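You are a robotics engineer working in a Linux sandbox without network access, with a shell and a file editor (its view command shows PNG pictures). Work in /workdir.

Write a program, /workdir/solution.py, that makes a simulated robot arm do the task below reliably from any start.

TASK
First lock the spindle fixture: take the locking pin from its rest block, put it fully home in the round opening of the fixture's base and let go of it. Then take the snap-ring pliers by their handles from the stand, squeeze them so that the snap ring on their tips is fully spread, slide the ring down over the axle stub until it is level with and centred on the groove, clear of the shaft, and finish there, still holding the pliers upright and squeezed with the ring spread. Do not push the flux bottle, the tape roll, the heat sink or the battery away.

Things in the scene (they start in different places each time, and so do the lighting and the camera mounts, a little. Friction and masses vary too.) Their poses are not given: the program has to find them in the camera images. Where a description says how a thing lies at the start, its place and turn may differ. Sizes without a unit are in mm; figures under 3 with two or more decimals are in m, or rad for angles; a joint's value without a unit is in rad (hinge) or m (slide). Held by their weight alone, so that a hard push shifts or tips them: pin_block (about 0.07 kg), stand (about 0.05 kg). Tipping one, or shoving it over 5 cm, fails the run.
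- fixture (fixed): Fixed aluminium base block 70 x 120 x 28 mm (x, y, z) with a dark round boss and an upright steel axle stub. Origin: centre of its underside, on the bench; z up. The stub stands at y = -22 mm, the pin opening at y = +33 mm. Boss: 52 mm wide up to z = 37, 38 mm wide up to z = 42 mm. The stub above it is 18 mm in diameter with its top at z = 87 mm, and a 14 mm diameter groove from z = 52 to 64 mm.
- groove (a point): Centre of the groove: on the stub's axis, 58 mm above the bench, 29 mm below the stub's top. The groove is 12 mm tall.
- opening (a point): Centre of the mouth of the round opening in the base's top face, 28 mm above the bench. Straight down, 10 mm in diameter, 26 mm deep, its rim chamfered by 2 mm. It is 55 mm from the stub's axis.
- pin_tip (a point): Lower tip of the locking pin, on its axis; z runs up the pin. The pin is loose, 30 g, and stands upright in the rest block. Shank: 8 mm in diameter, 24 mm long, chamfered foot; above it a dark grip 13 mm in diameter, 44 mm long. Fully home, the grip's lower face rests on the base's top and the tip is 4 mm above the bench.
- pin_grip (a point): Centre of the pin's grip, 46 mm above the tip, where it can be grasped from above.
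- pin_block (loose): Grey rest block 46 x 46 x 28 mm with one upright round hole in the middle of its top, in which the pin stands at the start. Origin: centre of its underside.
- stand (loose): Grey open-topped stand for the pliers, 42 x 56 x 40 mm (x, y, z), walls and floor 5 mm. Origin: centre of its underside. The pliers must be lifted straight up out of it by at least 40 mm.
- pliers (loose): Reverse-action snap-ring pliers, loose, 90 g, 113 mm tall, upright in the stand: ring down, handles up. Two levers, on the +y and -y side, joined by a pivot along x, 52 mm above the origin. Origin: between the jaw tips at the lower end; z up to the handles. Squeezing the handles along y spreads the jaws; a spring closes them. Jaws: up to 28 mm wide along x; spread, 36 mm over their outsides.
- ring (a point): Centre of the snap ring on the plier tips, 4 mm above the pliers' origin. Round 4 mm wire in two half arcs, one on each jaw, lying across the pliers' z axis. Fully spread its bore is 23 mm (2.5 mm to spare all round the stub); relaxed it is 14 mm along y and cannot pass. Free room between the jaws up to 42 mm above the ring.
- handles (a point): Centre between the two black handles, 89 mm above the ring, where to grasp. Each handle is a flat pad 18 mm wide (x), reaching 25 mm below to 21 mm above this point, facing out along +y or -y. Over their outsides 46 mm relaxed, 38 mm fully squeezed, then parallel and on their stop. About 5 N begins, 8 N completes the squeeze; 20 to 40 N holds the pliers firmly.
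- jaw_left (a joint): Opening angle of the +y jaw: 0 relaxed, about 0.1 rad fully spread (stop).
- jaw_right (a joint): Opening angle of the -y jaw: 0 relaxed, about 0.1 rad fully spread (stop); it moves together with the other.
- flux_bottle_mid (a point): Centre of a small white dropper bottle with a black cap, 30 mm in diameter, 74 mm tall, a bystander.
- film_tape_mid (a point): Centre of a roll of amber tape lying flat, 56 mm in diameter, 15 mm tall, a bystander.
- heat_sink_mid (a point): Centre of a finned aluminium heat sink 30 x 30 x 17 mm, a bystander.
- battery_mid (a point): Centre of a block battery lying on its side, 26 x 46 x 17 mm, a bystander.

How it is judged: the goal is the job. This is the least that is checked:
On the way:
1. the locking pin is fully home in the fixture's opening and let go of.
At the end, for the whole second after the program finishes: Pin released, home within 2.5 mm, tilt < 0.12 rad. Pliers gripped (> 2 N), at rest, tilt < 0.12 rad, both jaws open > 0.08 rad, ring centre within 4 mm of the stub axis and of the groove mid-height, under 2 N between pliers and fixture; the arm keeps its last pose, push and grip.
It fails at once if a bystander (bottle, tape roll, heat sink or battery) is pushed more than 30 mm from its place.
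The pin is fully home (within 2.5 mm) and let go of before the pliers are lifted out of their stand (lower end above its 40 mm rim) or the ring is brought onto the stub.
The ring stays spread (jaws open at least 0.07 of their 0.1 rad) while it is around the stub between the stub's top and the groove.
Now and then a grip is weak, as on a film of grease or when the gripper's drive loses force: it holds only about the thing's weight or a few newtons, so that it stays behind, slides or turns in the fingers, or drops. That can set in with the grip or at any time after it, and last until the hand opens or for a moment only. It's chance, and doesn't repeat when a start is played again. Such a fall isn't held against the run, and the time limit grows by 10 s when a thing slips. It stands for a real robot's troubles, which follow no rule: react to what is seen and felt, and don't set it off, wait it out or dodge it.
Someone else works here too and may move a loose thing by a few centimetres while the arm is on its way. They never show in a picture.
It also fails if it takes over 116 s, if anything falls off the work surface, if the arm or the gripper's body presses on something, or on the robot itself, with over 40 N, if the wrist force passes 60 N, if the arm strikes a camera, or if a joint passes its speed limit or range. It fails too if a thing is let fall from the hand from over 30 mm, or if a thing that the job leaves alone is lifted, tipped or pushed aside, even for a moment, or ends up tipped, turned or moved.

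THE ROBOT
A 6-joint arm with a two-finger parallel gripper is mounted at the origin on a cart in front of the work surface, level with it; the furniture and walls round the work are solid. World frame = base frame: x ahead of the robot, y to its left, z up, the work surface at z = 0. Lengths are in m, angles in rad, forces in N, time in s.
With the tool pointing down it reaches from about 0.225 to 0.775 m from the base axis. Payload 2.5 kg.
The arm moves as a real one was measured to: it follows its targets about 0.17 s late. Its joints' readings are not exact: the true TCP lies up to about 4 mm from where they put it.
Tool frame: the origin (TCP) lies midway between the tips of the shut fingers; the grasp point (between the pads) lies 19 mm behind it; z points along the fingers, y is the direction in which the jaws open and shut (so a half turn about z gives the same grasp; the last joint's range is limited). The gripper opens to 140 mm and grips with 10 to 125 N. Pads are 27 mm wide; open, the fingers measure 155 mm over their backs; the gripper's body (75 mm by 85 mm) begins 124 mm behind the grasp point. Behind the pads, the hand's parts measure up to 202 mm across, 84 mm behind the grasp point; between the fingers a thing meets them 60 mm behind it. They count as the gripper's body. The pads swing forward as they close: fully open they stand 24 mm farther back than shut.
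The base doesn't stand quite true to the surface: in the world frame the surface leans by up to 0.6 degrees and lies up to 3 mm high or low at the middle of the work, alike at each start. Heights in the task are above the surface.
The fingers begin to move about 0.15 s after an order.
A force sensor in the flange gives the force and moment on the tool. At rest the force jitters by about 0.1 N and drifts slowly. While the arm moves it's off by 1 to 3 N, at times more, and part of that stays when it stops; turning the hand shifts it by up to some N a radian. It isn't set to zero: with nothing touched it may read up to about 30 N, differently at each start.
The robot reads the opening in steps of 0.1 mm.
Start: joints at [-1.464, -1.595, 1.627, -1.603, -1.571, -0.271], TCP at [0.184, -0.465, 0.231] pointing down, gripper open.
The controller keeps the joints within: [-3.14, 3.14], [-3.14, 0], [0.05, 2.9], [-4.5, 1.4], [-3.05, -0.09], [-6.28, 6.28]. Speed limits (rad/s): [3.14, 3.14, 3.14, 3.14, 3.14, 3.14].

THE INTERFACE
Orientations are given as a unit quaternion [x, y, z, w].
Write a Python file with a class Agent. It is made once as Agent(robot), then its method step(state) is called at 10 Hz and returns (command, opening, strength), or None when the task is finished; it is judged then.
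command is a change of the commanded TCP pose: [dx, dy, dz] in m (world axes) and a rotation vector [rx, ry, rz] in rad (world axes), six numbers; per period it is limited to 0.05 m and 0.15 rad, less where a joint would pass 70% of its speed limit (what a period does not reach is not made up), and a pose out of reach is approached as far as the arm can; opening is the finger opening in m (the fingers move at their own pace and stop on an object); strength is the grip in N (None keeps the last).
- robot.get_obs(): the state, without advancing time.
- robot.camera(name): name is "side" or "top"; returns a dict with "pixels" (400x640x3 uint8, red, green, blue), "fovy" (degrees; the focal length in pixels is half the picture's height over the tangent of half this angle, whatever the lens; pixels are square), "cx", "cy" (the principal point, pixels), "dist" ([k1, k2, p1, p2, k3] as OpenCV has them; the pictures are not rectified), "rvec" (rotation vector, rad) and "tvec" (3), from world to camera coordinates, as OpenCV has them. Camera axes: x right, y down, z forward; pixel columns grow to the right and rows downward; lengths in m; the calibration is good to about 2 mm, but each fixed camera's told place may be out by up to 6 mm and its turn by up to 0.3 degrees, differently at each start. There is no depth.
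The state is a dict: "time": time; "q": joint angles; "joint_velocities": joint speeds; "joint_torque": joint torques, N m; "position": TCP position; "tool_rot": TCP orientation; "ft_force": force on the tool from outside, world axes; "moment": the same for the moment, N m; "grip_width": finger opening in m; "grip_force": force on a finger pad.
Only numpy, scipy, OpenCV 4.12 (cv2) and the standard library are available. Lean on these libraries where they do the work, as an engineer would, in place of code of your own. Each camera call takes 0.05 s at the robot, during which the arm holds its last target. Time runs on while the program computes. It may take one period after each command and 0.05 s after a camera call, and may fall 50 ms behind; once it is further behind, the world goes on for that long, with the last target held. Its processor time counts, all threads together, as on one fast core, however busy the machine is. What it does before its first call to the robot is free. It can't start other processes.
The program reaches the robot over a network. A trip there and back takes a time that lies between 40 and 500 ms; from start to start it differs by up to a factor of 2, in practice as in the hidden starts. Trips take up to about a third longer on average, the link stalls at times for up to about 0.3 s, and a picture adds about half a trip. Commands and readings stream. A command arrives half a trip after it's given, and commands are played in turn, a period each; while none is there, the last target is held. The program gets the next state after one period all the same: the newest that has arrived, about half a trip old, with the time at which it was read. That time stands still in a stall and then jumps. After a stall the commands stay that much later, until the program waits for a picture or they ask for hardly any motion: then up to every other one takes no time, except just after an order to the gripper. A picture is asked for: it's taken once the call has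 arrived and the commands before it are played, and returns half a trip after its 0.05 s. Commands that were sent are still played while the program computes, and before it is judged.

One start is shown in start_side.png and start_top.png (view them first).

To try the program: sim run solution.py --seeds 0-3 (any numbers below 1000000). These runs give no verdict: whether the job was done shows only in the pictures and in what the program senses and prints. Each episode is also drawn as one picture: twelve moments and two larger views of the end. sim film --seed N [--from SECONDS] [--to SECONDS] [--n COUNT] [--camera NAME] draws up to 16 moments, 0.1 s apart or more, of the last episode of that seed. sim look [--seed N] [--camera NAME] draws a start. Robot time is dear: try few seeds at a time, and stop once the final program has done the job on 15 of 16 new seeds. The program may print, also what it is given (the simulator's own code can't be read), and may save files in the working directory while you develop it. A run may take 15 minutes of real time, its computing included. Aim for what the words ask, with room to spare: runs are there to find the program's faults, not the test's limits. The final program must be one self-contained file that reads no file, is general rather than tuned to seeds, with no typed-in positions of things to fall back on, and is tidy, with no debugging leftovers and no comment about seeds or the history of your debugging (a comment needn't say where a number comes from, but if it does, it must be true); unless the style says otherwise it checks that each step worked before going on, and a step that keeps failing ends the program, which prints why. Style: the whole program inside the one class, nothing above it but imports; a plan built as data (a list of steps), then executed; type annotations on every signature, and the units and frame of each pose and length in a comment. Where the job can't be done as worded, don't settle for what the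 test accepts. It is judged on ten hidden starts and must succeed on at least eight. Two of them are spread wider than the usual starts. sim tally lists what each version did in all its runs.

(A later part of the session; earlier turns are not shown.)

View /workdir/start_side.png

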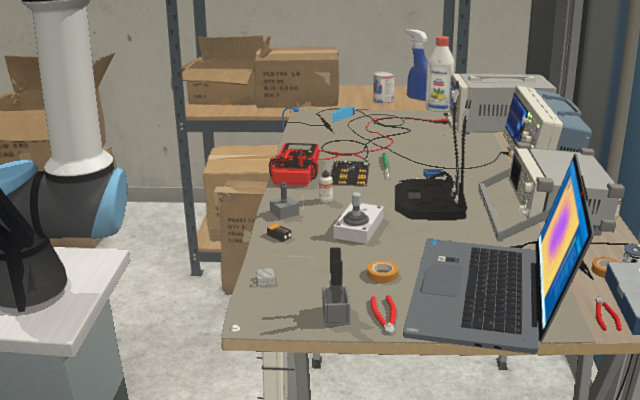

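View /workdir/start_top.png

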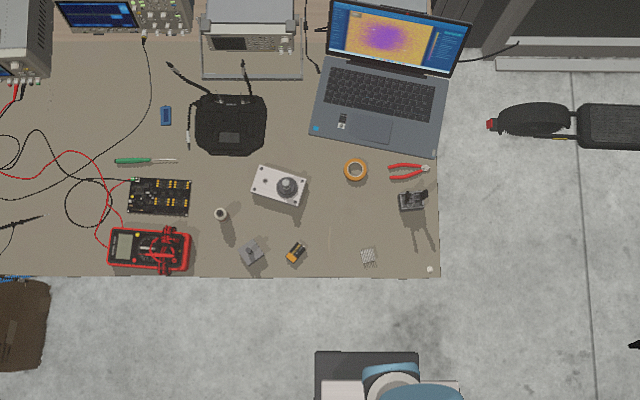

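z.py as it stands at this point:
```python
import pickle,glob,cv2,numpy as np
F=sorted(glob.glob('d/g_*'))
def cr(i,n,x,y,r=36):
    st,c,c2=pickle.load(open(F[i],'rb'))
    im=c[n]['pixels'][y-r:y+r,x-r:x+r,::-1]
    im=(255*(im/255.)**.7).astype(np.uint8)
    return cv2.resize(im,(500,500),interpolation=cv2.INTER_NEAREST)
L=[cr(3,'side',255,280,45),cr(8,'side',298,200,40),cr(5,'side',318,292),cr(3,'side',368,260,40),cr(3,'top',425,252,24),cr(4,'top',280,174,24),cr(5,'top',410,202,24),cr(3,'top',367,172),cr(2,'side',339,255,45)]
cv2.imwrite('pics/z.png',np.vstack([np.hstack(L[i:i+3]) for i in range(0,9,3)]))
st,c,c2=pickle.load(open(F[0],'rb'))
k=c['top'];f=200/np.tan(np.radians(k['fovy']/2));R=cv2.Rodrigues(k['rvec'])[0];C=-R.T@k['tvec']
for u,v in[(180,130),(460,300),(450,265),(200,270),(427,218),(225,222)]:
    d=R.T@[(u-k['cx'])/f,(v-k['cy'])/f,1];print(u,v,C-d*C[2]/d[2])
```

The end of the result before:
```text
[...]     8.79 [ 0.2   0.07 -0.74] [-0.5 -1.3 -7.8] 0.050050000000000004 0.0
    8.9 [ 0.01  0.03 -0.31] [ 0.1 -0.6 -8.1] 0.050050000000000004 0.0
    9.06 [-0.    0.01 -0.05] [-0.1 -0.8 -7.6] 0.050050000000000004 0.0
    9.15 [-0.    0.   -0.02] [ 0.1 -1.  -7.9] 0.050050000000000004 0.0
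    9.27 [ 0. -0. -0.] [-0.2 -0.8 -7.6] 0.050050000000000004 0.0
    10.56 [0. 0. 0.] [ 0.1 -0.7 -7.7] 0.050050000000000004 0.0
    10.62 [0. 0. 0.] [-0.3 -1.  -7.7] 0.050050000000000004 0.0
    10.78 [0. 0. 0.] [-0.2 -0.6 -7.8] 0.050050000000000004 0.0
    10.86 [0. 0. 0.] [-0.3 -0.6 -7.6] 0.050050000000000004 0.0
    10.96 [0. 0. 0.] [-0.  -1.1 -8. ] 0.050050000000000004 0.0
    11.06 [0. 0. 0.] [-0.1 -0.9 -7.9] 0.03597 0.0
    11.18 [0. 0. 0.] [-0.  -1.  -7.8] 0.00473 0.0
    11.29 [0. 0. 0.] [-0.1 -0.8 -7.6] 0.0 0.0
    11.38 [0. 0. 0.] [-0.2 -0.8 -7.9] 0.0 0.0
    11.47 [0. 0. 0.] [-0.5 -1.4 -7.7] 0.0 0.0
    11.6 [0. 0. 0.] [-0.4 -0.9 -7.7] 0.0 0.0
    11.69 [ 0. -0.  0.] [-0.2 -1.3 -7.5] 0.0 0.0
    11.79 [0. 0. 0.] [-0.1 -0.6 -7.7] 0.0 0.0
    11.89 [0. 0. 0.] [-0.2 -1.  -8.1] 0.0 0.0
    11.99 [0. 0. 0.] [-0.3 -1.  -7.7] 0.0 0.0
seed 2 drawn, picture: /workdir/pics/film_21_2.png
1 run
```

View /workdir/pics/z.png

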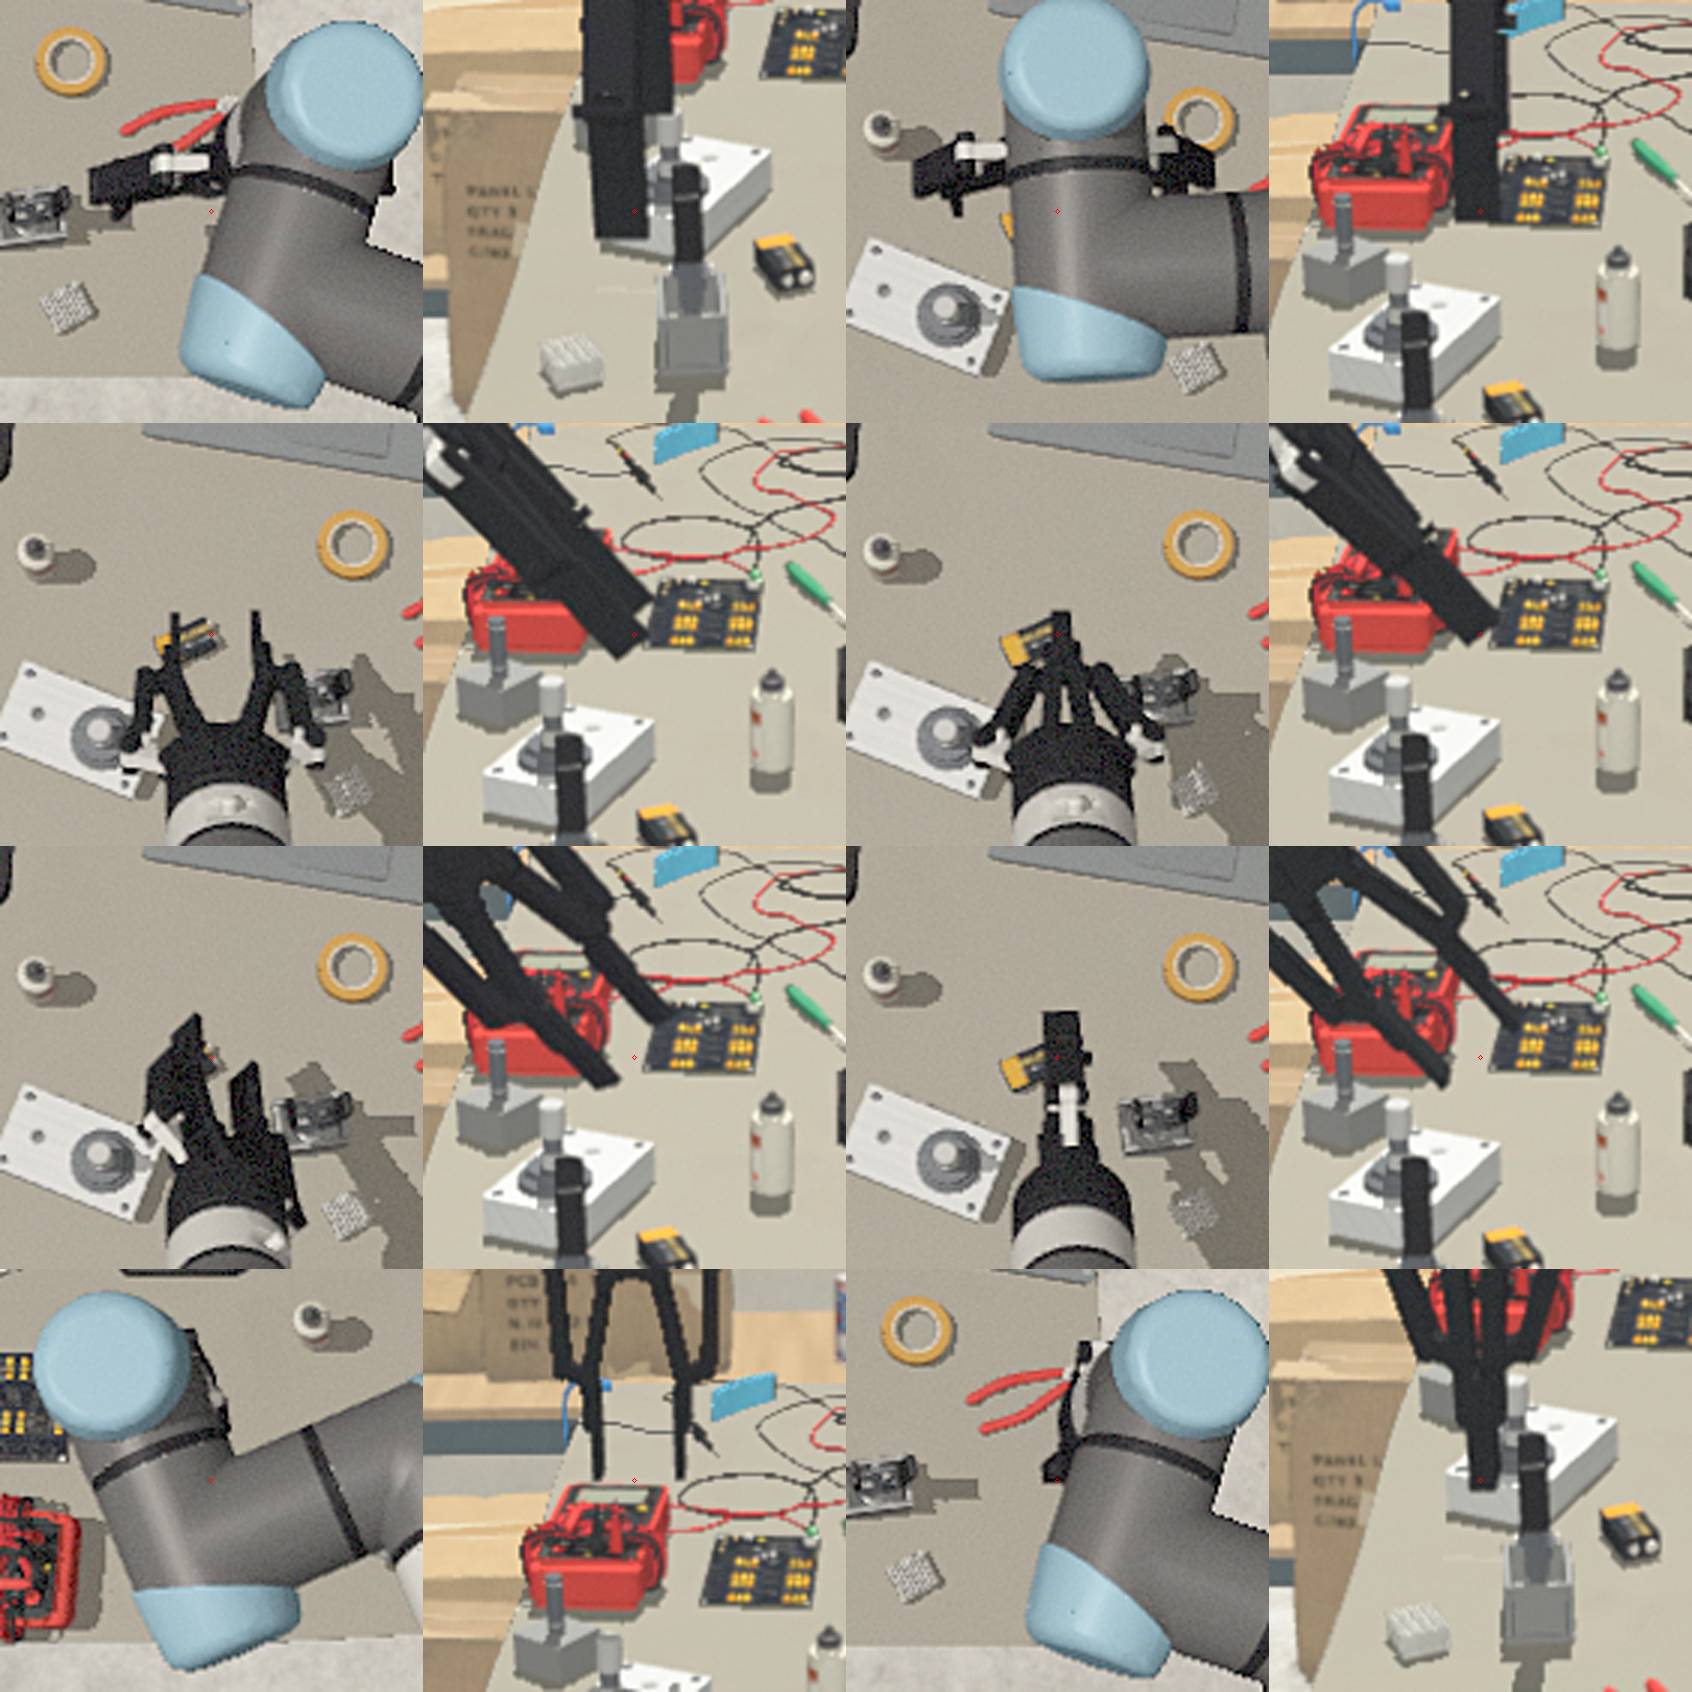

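```bash
cd /workdir; cat > head.py <<'E'
from itertools import product
from types import SimpleNamespace
from typing import Any, Callable, Generator, Optional, Sequence

import cv2
import numpy as np
from scipy.optimize import least_squares
from scipy.spatial import ConvexHull
from scipy.spatial.transform import Rotation


class Agent:
E
cat > vis.py <<'E'
    # ------------------------------------------------------------------ geometry

    @staticmethod
    def pose(xyz: Sequence[float] = (0, 0, 0), rotvec: Sequence[float] = (0, 0, 0)) -> np.ndarray:
        """Pose from a position (m) and a rotation vector (rad), both in the parent frame."""
        pose = np.eye(4)
        pose[:3, :3] = cv2.Rodrigues(np.array(rotvec, float))[0]
        pose[:3, 3] = xyz
        return pose

    @staticmethod
    def apply(pose: np.ndarray, points: Sequence) -> np.ndarray:
        """Points (m) taken from a pose's own frame to its parent frame."""
        return np.asarray(points) @ pose[:3, :3].T + pose[:3, 3]

    @staticmethod
    def heading(pose: np.ndarray) -> float:
        """Turn (rad) of a world pose about world z, folded by half turns into -pi/2..pi/2."""
        return (np.arctan2(pose[1, 1], pose[0, 1])) % np.pi - np.pi / 2

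    def tool_down(self, xyz: Sequence[float], yaw: float = 0.0, lean: float = 0.0) -> np.ndarray:
        """World TCP pose at xyz (m): pointing down, fingers leant towards x, then yawed (rad)."""
        return (self.pose(xyz, (0, 0, yaw)) @ self.pose(rotvec=(0, -lean, 0))
                @ self.pose(rotvec=(np.pi, 0, 0)))

    # ------------------------------------------------------------------ edge models

    @staticmethod
    def box(dx: float, dy: float, z0: float, z1: float, y: float = 0.0) -> np.ndarray:
        """Corners (m, model frame) of a box whose sizes and place are given in mm."""
        return np.array(list(product((-dx / 2, dx / 2), (y - dy / 2, y + dy / 2), (z0, z1)))) / 1e3

    @staticmethod
    def rod(diameter: float, z0: float, z1: float, y: float = 0.0) -> np.ndarray:
        """Rim points (m, model frame) of a cylinder along z; sizes and place are given in mm."""
        rim = diameter / 2 * np.exp(2j * np.pi * np.arange(20) / 20)
        return np.array([(p.real, y + p.imag, z) for p in rim for z in (z0, z1)]) / 1e3

    @staticmethod
    def edge_model(solids: list[tuple[np.ndarray, int]]) -> SimpleNamespace:
        """Sample the edges of convex solids, each given as (points in m, model frame; tone)."""
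        rows, planes = [], []
        for points, tone in solids:
            hull = ConvexHull(points)
            planes.append(np.unique(hull.equations.round(7), axis=0))
            for i, j in ((i, j) for i, near in enumerate(hull.neighbors) for j in near if i < j):
                faces = hull.equations[[i, j], :3]
                if faces[0] @ faces[1] > 0.999:
                    continue
                a, b = points[np.intersect1d(hull.simplices[i], hull.simplices[j])]
                length = np.linalg.norm(b - a)
                count = max(1, round(length / 0.0025))
                rows += [(a + (b - a) * (k + 0.5) / count, (b - a) / length, faces, tone)
                         for k in range(count)]
        points, along, faces, tone = map(np.array, zip(*rows))
        return SimpleNamespace(points=points, along=along, faces=faces, tone=tone, planes=planes,
                               sharp=(faces[:, 0] * faces[:, 1]).sum(1) < 0.8)

    def build_models(self) -> dict[str, SimpleNamespace]:
        """Edge models of the things; sizes in mm, each in its thing's own frame."""
        box, rod, dark, plain = self.box, self.rod, self.DARK, self.PLAIN

        def pliers(splay: float, z: float) -> list[tuple[np.ndarray, int]]:
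            """The levers, their handles splayed (rad) about the pivot, raised by z (m)."""
            parts = []
            for side in (-1, 1):
                lever = self.pose((0, 0, z + 0.052), (-side * splay, 0, 0)) @ self.pose((0, 0, -0.052))
                parts += [(self.apply(lever, box(18, 6, 68, 114, side * 16)), dark),
                          (self.apply(lever, box(14, 5, 8, 68, side * 15.5)), plain),
                          (self.apply(lever, box(28, 17, 0, 8, side * 9.5)), plain)]
            return parts

        solids = {
            "fixture": [(box(70, 120, 0, 27), plain), (box(70, 120, 27.8, 28), self.BRIGHT),
                        (rod(52, 28, 37, -22), dark), (rod(14, 37, 64, -22), plain),
                        (rod(18, 64, 87, -22), plain)],
            "pin in block": [(box(46, 46, 0, 28), plain), (rod(13, 28, 72), dark)],
            "pliers in stand": [(box(42, 56, 0, 40), plain)] + pliers(0.1, 0.005),
            "pin": [(rod(8, 0, 24), plain), (rod(13, 24, 68), dark)],
            "pliers": pliers(0.0, 0.0),
        }
        return {name: self.edge_model(parts) for name, parts in solids.items()}

    def pads_model(self, opening: float) -> SimpleNamespace:
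        """Edge model, in the tool frame, of the two finger pads at an opening (m)."""
        tip = -1e3 * self.pad_setback(opening)
        model = self.edge_model([(self.box(27, 7.5, tip - 60, tip, side * (500 * opening + 3.75)), self.DARK)
                                 for side in (-1, 1)])
        free = model.points[:, 2] > (tip - 42) / 1e3  # farther back the linkage joins on
        for field in ("points", "along", "faces", "tone", "sharp"):
            setattr(model, field, getattr(model, field)[free])
        return model

    @staticmethod
    def pad_setback(opening: float) -> float:
        """How far (m, along tool -z) the finger tips stand behind the TCP at an opening (m)."""
        return 0.024 * (opening / 0.14) ** 2.7

    # ------------------------------------------------------------------ pictures

    def make_view(self, name: str, shot: dict) -> SimpleNamespace:
        """A picture undistorted and enlarged, with its gradients (grey levels per raw pixel)."""
        height, width = shot["pixels"].shape[:2]
        focal = height / 2 / np.tan(np.radians(shot["fovy"]) / 2)
        raw = np.array([[focal, 0, shot["cx"]], [0, focal, shot["cy"]], [0, 0, 1]])
        lens = np.diag([self.ZOOM, self.ZOOM, 1]) @ raw
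        maps = cv2.initUndistortRectifyMap(raw, np.asarray(shot["dist"]), None, lens,
                                           (width * self.ZOOM, height * self.ZOOM), cv2.CV_16SC2)
        image = cv2.remap(shot["pixels"], *maps, cv2.INTER_CUBIC, borderMode=cv2.BORDER_REPLICATE)
        smooth = cv2.GaussianBlur(image.astype(np.float32), (0, 0), 0.4 * self.ZOOM)
        gx, gy = (cv2.Sobel(smooth, cv2.CV_32F, i, 1 - i, scale=self.ZOOM / 8) for i in (1, 0))
        return SimpleNamespace(name=name, lens=lens, told=self.pose(shot["tvec"], shot["rvec"]),
                               image=image, gx=gx, gy=gy)

    def camera_pose(self, view: SimpleNamespace) -> np.ndarray:
        """World pose (m) of a view's camera, with the registration's correction."""
        error = self.camera_error[view.name]
        return np.linalg.inv(view.told) @ self.pose(error[:3], error[3:])

    def project(self, view: SimpleNamespace, points: np.ndarray) -> np.ndarray:
        """Pixels of a view at which world points (m) appear."""
        rays = self.apply(view.lens @ np.linalg.inv(self.camera_pose(view))[:3], points)
        return rays[..., :2] / rays[..., 2:]

    def hidden(self, model: SimpleNamespace, pose: np.ndarray, view: SimpleNamespace,
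               points: np.ndarray) -> np.ndarray:
        """Which world points (m) a model at a world pose hides from a view."""
        inverse = np.linalg.inv(pose)
        points = self.apply(inverse, points)
        rays = self.apply(inverse, self.camera_pose(view)[:3, 3]) - points
        hidden = np.zeros(len(points), bool)
        for planes in model.planes:
            rate = rays @ planes[:, :3].T + 1e-12
            crossing = -(points @ planes[:, :3].T + planes[:, 3] + 5e-5) / rate
            hidden |= np.where(rate < 0, crossing, 0).max(1) < np.where(rate > 0, crossing, 1).min(1)
        return hidden

    def outline(self, model: SimpleNamespace, pose: np.ndarray, view: SimpleNamespace,
                screens: Sequence[tuple] = ()) -> tuple[np.ndarray, np.ndarray, np.ndarray]:
        """Edge samples of a model at a world pose that show past the (model, world pose) screens.

        Returns their points (m, model frame), their normals in the picture, and whether the
        picture is known to brighten along that normal.
        """
        eye = self.apply(np.linalg.inv(pose), self.camera_pose(view)[:3, 3])
        facing = (np.einsum("nfk,nk->nf", model.faces, eye - model.points) > 0).sum(1)
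        keep = np.flatnonzero((facing == 1) | (facing == 2) & model.sharp & (model.tone == self.PLAIN))
        for screen in [(model, pose), *screens]:
            keep = keep[~self.hidden(*screen, view, self.apply(pose, model.points[keep]))]
        points, tone = model.points[keep], model.tone[keep]
        at, ahead, outside = (self.project(view, self.apply(pose, points + 1e-4 * step))
                              for step in (0, model.along[keep], model.faces[keep].sum(1)))
        normals = (ahead - at)[:, ::-1] * (1, -1)
        normals /= np.linalg.norm(normals, axis=1, keepdims=True)
        flip = ((normals * (outside - at)).sum(1) < 0) ^ (tone == self.BRIGHT)
        normals[flip] *= -1
        apart = np.unique(np.c_[at / (1.2 * self.ZOOM), normals].round(), axis=0, return_index=True)[1]
        return points[apart], normals[apart].astype(np.float32), tone[apart] != self.PLAIN

    @staticmethod
    def edge_match(view: SimpleNamespace, pixels: np.ndarray, normals: np.ndarray,
                   signed: np.ndarray, floor: float) -> np.ndarray:
        """Agreement (-1..1) of the gradient with the normals at pixels (trials x samples x 2).

        Gradients weaker than floor (grey levels per raw pixel) count for less.
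        """
        pixels = np.ascontiguousarray(pixels, np.float32)
        gx, gy = (cv2.remap(g, pixels, None, cv2.INTER_LINEAR) for g in (view.gx, view.gy))
        across = gx * normals[:, :1] + gy * normals[:, 1:]
        mean = np.full(3, 1 / 3, np.float32)
        strength = np.where(signed, across @ mean, np.sqrt((across * across) @ mean))
        return strength / np.sqrt((gx * gx + gy * gy) @ mean + floor ** 2)

    def fit(self, model: SimpleNamespace, pose: np.ndarray, views: Sequence[SimpleNamespace],
            freedoms: Sequence[tuple[np.ndarray, int]], screens: Sequence[tuple] = (),
            levels: int = 4) -> tuple[np.ndarray, float]:
        """World pose (m) near the given one at which the model best matches, and its match (0..1).

        A freedom is a step (m and rad, model frame) and how many of them to search each way.
        """
        steps = np.array([step for step, _ in freedoms])
        spans = [span for _, span in freedoms]
        for _ in range(levels):
            grid = np.array(list(product(*(range(-n, n + 1) for n in spans))), np.float32)
            total, seen = np.zeros(len(grid)), []
            for view in views:
                points, normals, signed = self.outline(model, pose, view, screens)
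                if len(points) < 8:
                    continue
                at = self.project(view, self.apply(pose, points))
                shifts = [self.project(view, self.apply(pose @ self.pose(s[:3], s[3:]), points)) - at
                          for s in steps]
                pixels = np.float32(at) + np.tensordot(grid, np.float32(shifts), 1)
                total += self.edge_match(view, pixels, normals, signed, 25.0).sum(1)
                seen.append((view, pixels, normals, signed))
            if not seen:
                return pose, 0.0
            best = total.argmax()
            change = grid[best] @ steps
            pose = pose @ self.pose(change[:3], change[3:])
            steps, spans = steps / 2, [2] * len(spans)
        return pose, float(np.mean([self.edge_match(view, pixels[[best]], normals, signed, 5.0).mean()
                                    for view, pixels, normals, signed in seen]))

    def search(self, model: SimpleNamespace, views: Sequence[SimpleNamespace], rest: np.ndarray,
               period: float, screens: Sequence[tuple] = ()) -> tuple[np.ndarray, float]:
        """Best world pose (m) of a model anywhere on the work area, and its match (0..1).

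        rest is its world pose when it rests at the origin; it looks alike every period (rad) of yaw.
        """
        (x0, x1), (y0, y1) = self.WORK_AREA
        places = np.array(list(product(np.arange(x0, x1, 0.003), np.arange(y0, y1, 0.003), [0.0])))
        centre = self.apply(rest, model.points.mean(0)) * (0, 0, 1)
        for view in views:  # every thing sought has a dark part and edges near its middle
            grey = view.image.max(2)
            low, high = (f(grey, np.ones((25, 25))) for f in (cv2.erode, cv2.dilate))
            u, v = np.clip(self.project(view, places + centre), 0, np.array(grey.shape[::-1]) - 1).astype(int).T
            places = places[low[v, u] < 0.65 * high[v, u]]
        if not len(places):
            return rest, 0.0
        turns = [self.pose(rotvec=(0, 0, yaw)) @ rest for yaw in np.arange(0, period, np.pi / 18)]
        scores = np.zeros((len(turns), len(places)))
        for view in views:
            maps = self.direction_maps(view)
            matrix = np.diag([1 / self.ZOOM, 1 / self.ZOOM, 1]) @ view.lens @ np.linalg.inv(self.camera_pose(view))[:3]
            base = np.float32(self.apply(matrix, places).T)
            for turn, score in zip(turns, scores):
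                points, normals, signed = self.outline(model, turn, view)
                bins = np.round(np.arctan2(normals[:, 1], normals[:, 0]) * 8 / np.pi).astype(int) % 16
                offsets = np.float32(self.apply(turn, points) @ matrix[:, :3].T)
                for i in np.linspace(0, len(points) - 1, 64).astype(int):
                    rays = base + offsets[i][:, None]
                    u, v = (rays[:2] / rays[2] + 0.5).astype(np.int32)
                    score += maps[int(signed[i]), bins[i]].take(v * maps.shape[3] + u, mode="clip")
        found, best = [], scores.max(0)
        for _ in range(12):
            i = best.argmax()
            best[np.linalg.norm(places - places[i], axis=1) < 0.008] = -np.inf
            found.append(self.fit(model, self.pose(places[i]) @ turns[scores[:, i].argmax()], views,
                                  self.on_bench(rest, 2), screens, levels=2))
        self.dbg=found #DBG
        return self.fit(model, max(found, key=lambda f: f[1])[0], views, self.on_bench(rest, 2), screens)

    def direction_maps(self, view: SimpleNamespace) -> np.ndarray:
        """Edge match within one raw pixel, for [either sign, brightening] x 16 directions."""
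        if not hasattr(view, "maps"):
            gx, gy = (cv2.cvtColor(g[::self.ZOOM, ::self.ZOOM], cv2.COLOR_RGB2GRAY) for g in (view.gx, view.gy))
            size = np.sqrt(gx * gx + gy * gy + 16)
            match = [((gx * np.cos(a) + gy * np.sin(a)) / size) for a in np.float32(np.arange(16) * np.pi / 8)]
            view.maps = np.array([[cv2.dilate(m * m * (m if signed else abs(m)), np.ones((3, 3))) for m in match]
                                  for signed in (False, True)])
        return view.maps

    @staticmethod
    def on_bench(pose: np.ndarray, span: int) -> list[tuple[np.ndarray, int]]:
        """Freedoms (see fit) to slide a thing at a world pose over the bench and to turn it."""
        x, y, z = pose[:3, :3]
        return [(np.r_[0.002 * x, 0, 0, 0], span), (np.r_[0.002 * y, 0, 0, 0], span),
                (np.r_[0.001 * z, 0, 0, 0], 1), (np.r_[0, 0, 0, 0.05 * z], 2)]
E
cat > t1.py <<'E'
import pickle,time
exec(open('head.py').read()+"    ZOOM=2;DARK=-1;PLAIN=0;BRIGHT=1;WORK_AREA=((.35,.76),(-.17,.55))\n"+open('vis.py').read())
a=Agent();a.camera_error={'top':np.zeros(6),'side':np.zeros(6)};a.models=a.build_models()
def draw(v,items,r=60,sz=360):
    c=a.project(v,a.apply(items[0][1],items[0][0].points.mean(0))).round()
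    im=cv2.getRectSubPix(v.image[...,::-1].copy(),(2*r+1,2*r+1),tuple(c));s=sz/(2*r+1)
    im=cv2.resize((255*(im/255.)**.7).astype(np.uint8),(sz,sz),interpolation=cv2.INTER_CUBIC)
    for m,p in items:
        P,n,sg=a.outline(m,p,v,items)
        for u,g in zip(a.project(v,a.apply(p,P)),sg): cv2.circle(im,tuple((((u-c+r+.5)*s-.5)*16).astype(int)),12,(0,0,255) if g else (0,255,0),-1,cv2.LINE_AA,4)
    return im
def mosaic(L,n,f='pics/z.png'):
    L=L+[L[0]*0]*(-len(L)%n);cv2.imwrite(f,np.vstack([np.hstack(L[i:i+n]) for i in range(0,len(L),n)]))
def across(v,p,n):
    R=p[:3,:3].T@a.camera_pose(v)[:3,:3]
    return [(np.r_[.0015*R[:,i],0,0,0],n) for i in(0,1)]
if __name__=='__main__':
  L=[]
  for st,c in pickle.load(open('d/e1.pkl','rb'))[2:]:
    p=a.pose(st['position'],Rotation.from_quat(st['tool_rot']).as_rotvec());m=a.pads_model(st['grip_width'])
    for n in c:
        t=time.process_time();v=a.make_view(n,c[n]);t1=time.process_time()
        q,s=a.fit(m,p,[v],across(v,p,12));print(n,((q-p)[:3,3]*1e3).round(1),round(s,2),t1-t,time.process_time()-t1);L.append(draw(v,[(m,q)]))
  mosaic(L,4)
E
OMP_NUM_THREADS=1 python3 t1.py
```

View /workdir/pics/z.png

```text
top [ 6.4 -1.7  1.1] 0.77 0.072933315 0.0057985950000000175
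side [1.1 1.  2. ] 0.69 0.06559157000000004 0.005092412999999962
top [ 6.6 -2.1  1.1] 0.46 0.040901459999999945 0.004341103000000013
side [2.1 1.3 2.5] 0.87 0.044046376000000054 0.005106113999999939
top [ 5.9 -1.7  1. ] 0.95 0.03384905599999999 0.004815102999999987
side [1.7 1.  2. ] 0.81 0.03393806399999999 0.0054258240000000235
top [ 6.2 -2.8  1.1] 0.57 0.03325324400000007 0.004764352999999999
side [2.2 1.  1.8] 0.78 0.032909226000000014 0.004727114000000032
top [ 3.  -0.1  0.5] 0.41 0.033075985999999946 0.004240074000000038
side [3.4 1.  1.8] 0.91 0.03460197500000006 0.005080423999999972
top [ 4.8 -1.8  0.8] 0.6 0.033049047 0.0037764129999999785
side [1.7 0.1 0.1] 0.56 0.03270824300000008 0.004553282999999908
```

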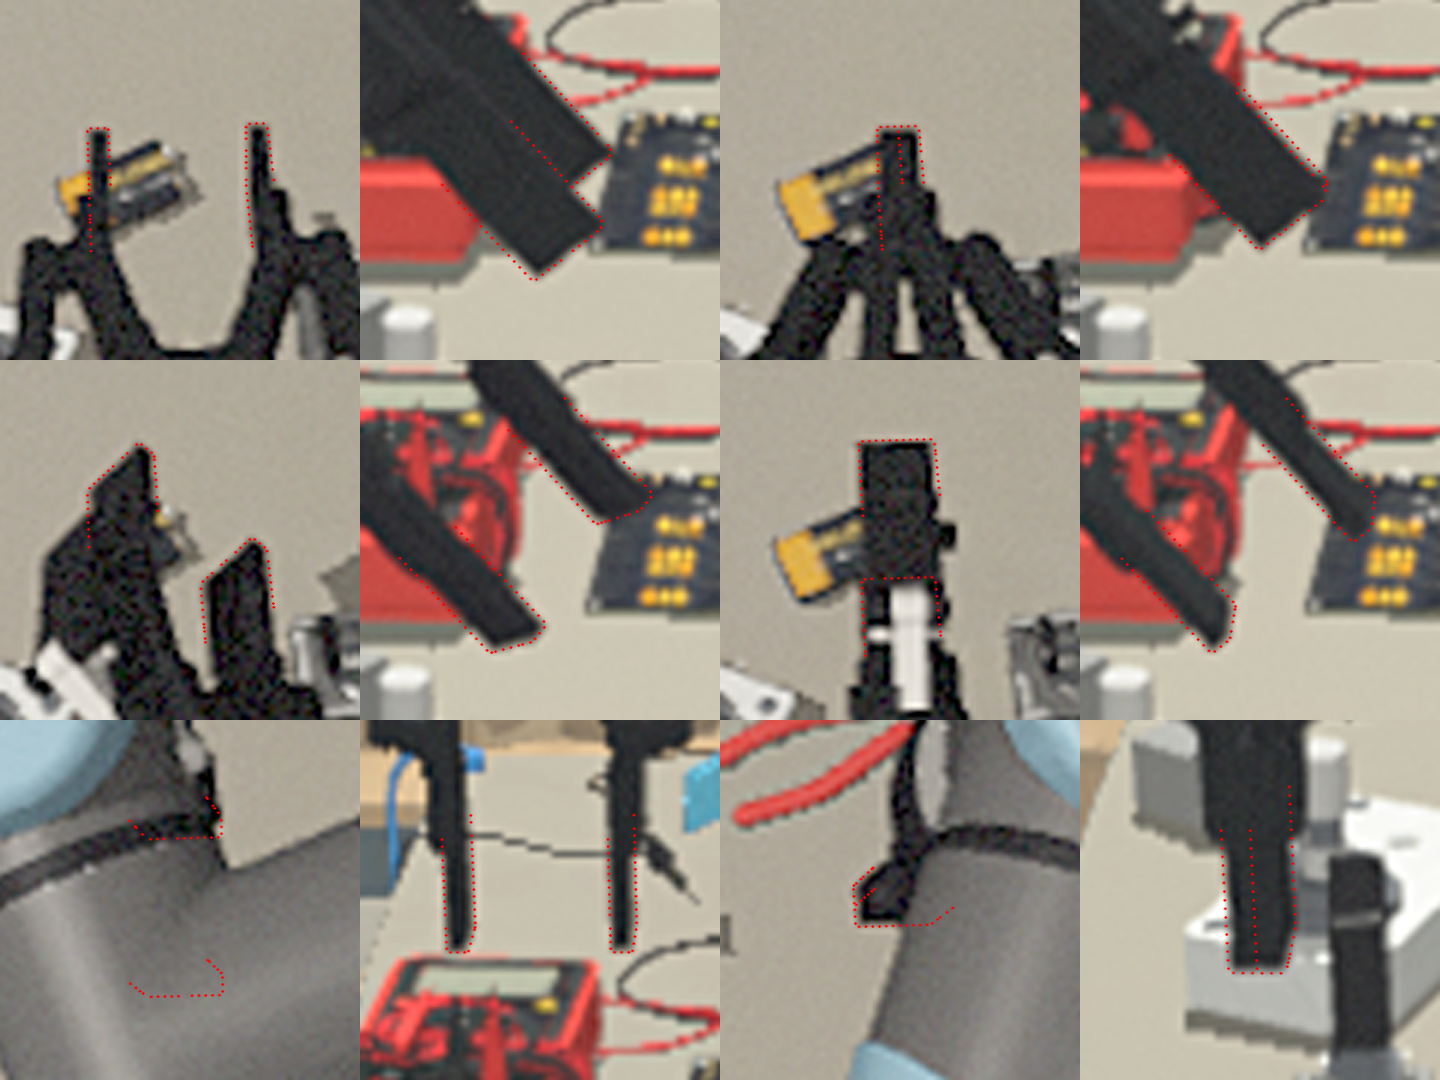

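```bash
cd /workdir; sed -i 's/(tip - 42)/(tip - 32)/; s/self.box(27, 7.5, tip - 60, tip, side \* (500 \* opening + 3.75))/self.box(27, 7, tip - 60, tip, side * (500 * opening + 3.5))/' vis.py
cat > top.py <<'E'
    ZOOM = 2
    DARK, PLAIN, BRIGHT = -1, 0, 1
    WORK_AREA = ((0.35, 0.76), (-0.17, 0.55))
    Motion = Generator[tuple, None, Optional[str]]

    def __init__(self, robot: Any) -> None:
        cv2.setNumThreads(1)
        self.robot = robot
        self.models = self.build_models()
        self.camera_error = {"top": np.zeros(6), "side": np.zeros(6)}
        self.things = {}
        self.sightings = []
        self.opening, self.strength = 0.05, 20.0
        self.runner = self.execute()

    def step(self, state: dict) -> Optional[tuple]:
        self.state = state
        return next(self.runner, None)

    def tool(self):
        return self.pose(self.state["position"], Rotation.from_quat(self.state["tool_rot"]).as_rotvec())

    def send(self, goal):
        turn = Rotation.from_matrix(goal[:3, :3] @ self.target[:3, :3].T).as_rotvec()
        command = np.r_[goal[:3, 3] - self.target[:3, 3], turn]
        self.target = goal
        yield command, self.opening, self.strength

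    def hold(self, n):
        for _ in range(n):
            yield from self.send(self.target)

    def move(self, goal, speed=0.22):
        start = self.target
        shift = goal[:3, 3] - start[:3, 3]
        turn = Rotation.from_matrix(start[:3, :3].T @ goal[:3, :3]).as_rotvec()
        count = 2 + int(10 * max(np.linalg.norm(shift) / speed, np.linalg.norm(turn) / 0.8))
        for share in (1 - np.cos(np.linspace(0, np.pi, count + 1)[1:])) / 2:
            yield from self.send(self.pose(share * shift) @ start @ self.pose(rotvec=share * turn))

    def settle(self):
        t = self.state["time"] + 1.3
        while self.state["time"] < t and np.abs(self.tool() - self.target).max() > 2e-4:
            yield from self.hold(1)

    def look(self, name):
        shot = self.robot.camera(name)
        self.state = self.robot.get_obs()
        return self.make_view(name, shot)

    def across(self, view, pose, span):
        axes = pose[:3, :3].T @ self.camera_pose(view)[:3, :2]
        return [(np.r_[0.0015 * axis, 0, 0, 0], span) for axis in axes.T]

    def clutter(self, model, pose, views):
        cost = 0
        for view in views:
            pixels = self.project(view, self.apply(pose, model.points))
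            (u0, v0), (u1, v1) = np.maximum(pixels.min(0) - 8, 0).astype(int), (pixels.max(0) + 8).astype(int)
            grey = view.image[v0:v1:2, u0:u1:2].mean(2)
            cost += np.mean(grey < 0.6 * np.median(view.image[::16, ::16])) + grey.std() / 255
        return cost

    def sight(self, model, pose, view, span, extra=(), screens=()):
        seen, match = self.fit(model, pose, [view], self.across(view, pose, span) + list(extra), screens)
        centre = model.points.mean(0)
        print('   sight',view.name,(1e3*(self.apply(seen,centre)-self.apply(pose,centre))).round(1),round(match,2))
        return SimpleNamespace(view=view, point=self.apply(pose, centre), pixel=self.project(view, self.apply(seen, centre)), match=match, thing=None)

    def register(self):
        names = sorted({s.thing for s in self.sightings if s.thing})
        prior = np.r_[np.tile([0.004] * 3 + [0.003] * 3, 2), np.tile([0.02, 0.02, 0.005], len(names))]
        def residuals(scaled):
            values = scaled * prior
            self.camera_error = {"top": values[:6], "side": values[6:12]}
            shifts = dict(zip(names, values[12:].reshape(-1, 3)))
            return np.concatenate([scaled] + [(self.project(s.view, s.point + shifts.get(s.thing, 0)) - s.pixel) / (0.3 * self.ZOOM) for s in self.sightings])
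        r=residuals(least_squares(residuals, np.zeros(len(prior)), max_nfev=4).x)
        print('   reg',r.round(1))

    def survey(self):
        self.scene = [self.look(n) for n in ("top", "side")]
        pads = self.pads_model(self.opening)
        for ys in ((-0.1, -0.05, 0.0, 0.05), (0.25, 0.3, 0.35, .4)):
            goal = min((self.tool_down((x, y, 0.17), lean=0.6) @ self.pose(rotvec=(0, 0, 0.7)) for x in np.arange(0.47, 0.64, 0.03) for y in ys),
                       key=lambda p: self.clutter(pads, p, self.scene))
            yield from self.move(goal)
            yield from self.hold(4)
            for n in ("top", "side"):
                view = self.look(n)
                self.sightings.append(self.sight(pads, self.tool(), view, 14 if len(self.sightings)<2 else 6))
            self.register()

    def execute(self):
        self.target = self.tool()
        yield from self.survey()
E
cat > wrap.py <<'E'

import pickle as _p, time as _t
_A=Agent
class _R:
    def __init__(s,r): s.r=r; s.shots=[]
    def get_obs(s): return s.r.get_obs()
    def camera(s,n):
        c=s.r.camera(n); s.shots.append((n,c,s.r.get_obs())); return c
class Agent(_A):
    def __init__(s,r):
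        s._log=[];s._fits=[];s._tr=[]; _A.__init__(s,_R(r))
    def look(s,n):
        v=_A.look(s,n); v.idx=len(s.robot.shots)-1; return v
    def fit(s,model,pose,views,fr,screens=(),levels=4):
        r=_A.fit(s,model,pose,views,fr,screens,levels)
        if levels>2: s._fits.append((vars(model),pose,r,[v.idx for v in views],dict(s.camera_error)))
        return r
    def step(s,st):
        try: r=_A.step(s,st)
        except Exception:
            import traceback; print(traceback.format_exc()); r=None
        s._log.append((st,s.target.copy(),s.opening))
        if r is None:
            f='d/r_%d.pkl'%_t.time_ns(); print('LOG',f,'t',st['time'])
            _p.dump((s._log,s.robot.shots,s._fits),open(f,'wb'))
        return r
E
cat head.py top.py vis.py wrap.py > dev.py; sim run dev.py --seeds 0-15 > o.txt; head -70 o.txt; grep sight o.txt | awk '{print $NF}' | sort | head -8; grep peaks o.txt | sort | uniq | cut -c70-
```

```text
seed 0: ran (12.83 s, 0.26 s of it while the program computed)
  peaks (forces smoothed over 0.04 s; joint_speed as a share of its limit): {'wrist_N': 0.91, 'joint_speed': 0.24}
  printed:
       sight top [ 3.  -4.1  0.6] 0.69
       sight side [-0.9 -0.8 -1.7] 0.95
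       reg [-0.5  0.4  0.1 -0.4 -0.5  0.   0.1 -0.3 -0.   0.2  0.1 -0.  -0.1  0.1
      0.  -0. ]
       sight top [4.2 2.1 0.7] 0.83
       sight side [2.6 1.  2. ] 0.95
       reg [-0.4  0.7  1.  -0.6 -0.3 -2.2  0.9 -0.9  0.4 -0.7 -0.9 -0.9 -0.5 -1.
      0.7 -0.6  0.5  1.1 -0.9  0.7]
    LOG d/r_1799215878391172568.pkl t 9.5167
seed 1: ran (11.24 s, 0.36 s of it while the program computed)
  peaks (forces smoothed over 0.04 s; joint_speed as a share of its limit): {'wrist_N': 1.79, 'joint_speed': 0.29}
  printed:
       sight top [-3.8  3.8 -0.6] 0.94
       sight side [ 3.  -1.4 -3.2] 0.94
       reg [ 0.5 -0.5 -0.   0.5  0.5 -0.1 -0.4 -0.5 -0.   0.4 -0.4  0.   0.1 -0.1
     -0.1 -0.1]
       sight top [1.5 1.3 0.2] 0.88
       sight side [3.6 0.3 0.1] 0.94
       reg [ 0.6 -0.5  0.8  0.4  0.6 -0.7  0.4 -0.6  1.   0.4 -1.6 -0.9 -0.2 -0.5
      1.  -0.1  0.3  0.4 -1.2  0. ]
    LOG d/r_1799215876768804567.pkl t 8.1667
seed 2: ran (10.97 s, 0.38 s of it while the program computed)
  peaks (forces smoothed over 0.04 s; joint_speed as a share of its limit): {'wrist_N': 0.84, 'joint_speed': 0.25}
  printed:
       sight top [ 4.7 -3.5  0.8] 0.73
       sight side [1.1 0.6 1.2] 0.97
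       reg [-0.4  0.6  0.1 -0.6 -0.4  0.1 -0.2  0.2 -0.  -0.2 -0.1  0.  -0.1  0.1
     -0.   0. ]
       sight top [3.2 2.5 0.5] 0.9
       sight side [1.1 1.  2. ] 0.96
       reg [-0.2  0.8  1.4 -0.8 -0.2 -1.6  0.2 -0.5  0.7 -1.1 -0.6 -0.3 -0.7 -0.8
      0.3 -0.7  0.7  0.9 -0.4  0.8]
    LOG d/r_1799215876681685445.pkl t 8.175
seed 3: ran (10.76 s, 0.4 s of it while the program computed)
  peaks (forces smoothed over 0.04 s; joint_speed as a share of its limit): {'wrist_N': 0.98, 'joint_speed': 0.26}
  printed:
       sight top [ 0.4 -8.8  0.1] 0.78
       sight side [ 2.8 -2.  -4.3] 0.98
       reg [-1.1  0.1  0.2 -0.1 -1.1 -0.  -0.4 -0.8  0.   0.6 -0.3  0.  -0.2  0.
     -0.  -0.1]
       sight top [1.5 2.2 0.2] 0.8
       sight side [ 2.9 -0.4 -1.1] 0.93
       reg [-0.9  0.1  1.3 -0.2 -0.9 -0.8  0.3 -0.4 -0.3  1.1 -1.4 -0.9 -0.6 -0.3
      0.6  0.2  0.4  0.3 -0.8 -0.4]
    LOG d/r_1799215875705087397.pkl t 8.1
seed 4: ran (11.04 s, 0.24 s of it while the program computed)
  peaks (forces smoothed over 0.04 s; joint_speed as a share of its limit): {'wrist_N': 1.05, 'joint_speed': 0.26}
  printed:
       sight top [-7.8 -1.8 -1.4] 0.82
       sight side [-2.5 -1.6 -3.1] 0.97
       reg [-0.3 -1.   0.   0.9 -0.2 -0.2  0.4 -0.5  0.   0.4  0.3 -0.  -0.  -0.2
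      0.  -0.1]
       sight top [ 4.8 -0.1  0.9] 0.87
       sight side [1.8 1.5 2.9] 0.95
       reg [-0.3 -0.6 -0.   0.6 -0.2 -2.7  0.9 -1.4  1.  -0.9 -0.5 -0.5 -0.  -1.3
      0.5 -0.9  0.   1.2 -0.6  1. ]
    LOG d/r_1799215892185615754.pkl t 8.2417
seed 5: ran (10.78 s, 0.24 s of it while the program computed)
  peaks (forces smoothed over 0.04 s; joint_speed as a share of its limit): {'wrist_N': 0.7, 'joint_speed': 0.35}
  printed:
       sight top [-2.3 -2.8 -0.4] 0.83
       sight side [-4.9  0.2  1.1] 0.93
       reg [-0.3 -0.3  0.1  0.3 -0.3 -0.   0.7  0.2  0.  -0.1  0.6 -0.  -0.1 -0.
      0.1  0. ]
       sight top [3.9 0.3 0.7] 0.93
       sight side [2.8 1.2 2.2] 0.93
       reg [-0.3  0.   0.1  0.  -0.4 -2.1  1.5 -0.5  0.9 -1.1 -0.6 -0.8 -0.1 -1.
0.69
0.73
0.74
0.74
0.74
0.77
0.78
0.79
imit): {'wrist_N': 0.66, 'joint_speed': 0.26}
imit): {'wrist_N': 0.7, 'joint_speed': 0.31}
imit): {'wrist_N': 0.7, 'joint_speed': 0.35}
imit): {'wrist_N': 0.71, 'joint_speed': 0.26}
imit): {'wrist_N': 0.76, 'joint_speed': 0.25}
imit): {'wrist_N': 0.79, 'joint_speed': 0.3}
imit): {'wrist_N': 0.84, 'joint_speed': 0.25}
imit): {'wrist_N': 0.86, 'joint_speed': 0.31}
imit): {'wrist_N': 0.89, 'joint_speed': 0.27}
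imit): {'wrist_N': 0.91, 'joint_speed': 0.24}
imit): {'wrist_N': 0.98, 'joint_speed': 0.26}
imit): {'wrist_N': 1.03, 'joint_speed': 0.26}
imit): {'wrist_N': 1.05, 'joint_speed': 0.26}
imit): {'wrist_N': 1.16, 'joint_speed': 0.27}
imit): {'wrist_N': 1.41, 'joint_speed': 0.29}
imit): {'wrist_N': 1.79, 'joint_speed': 0.29}
```

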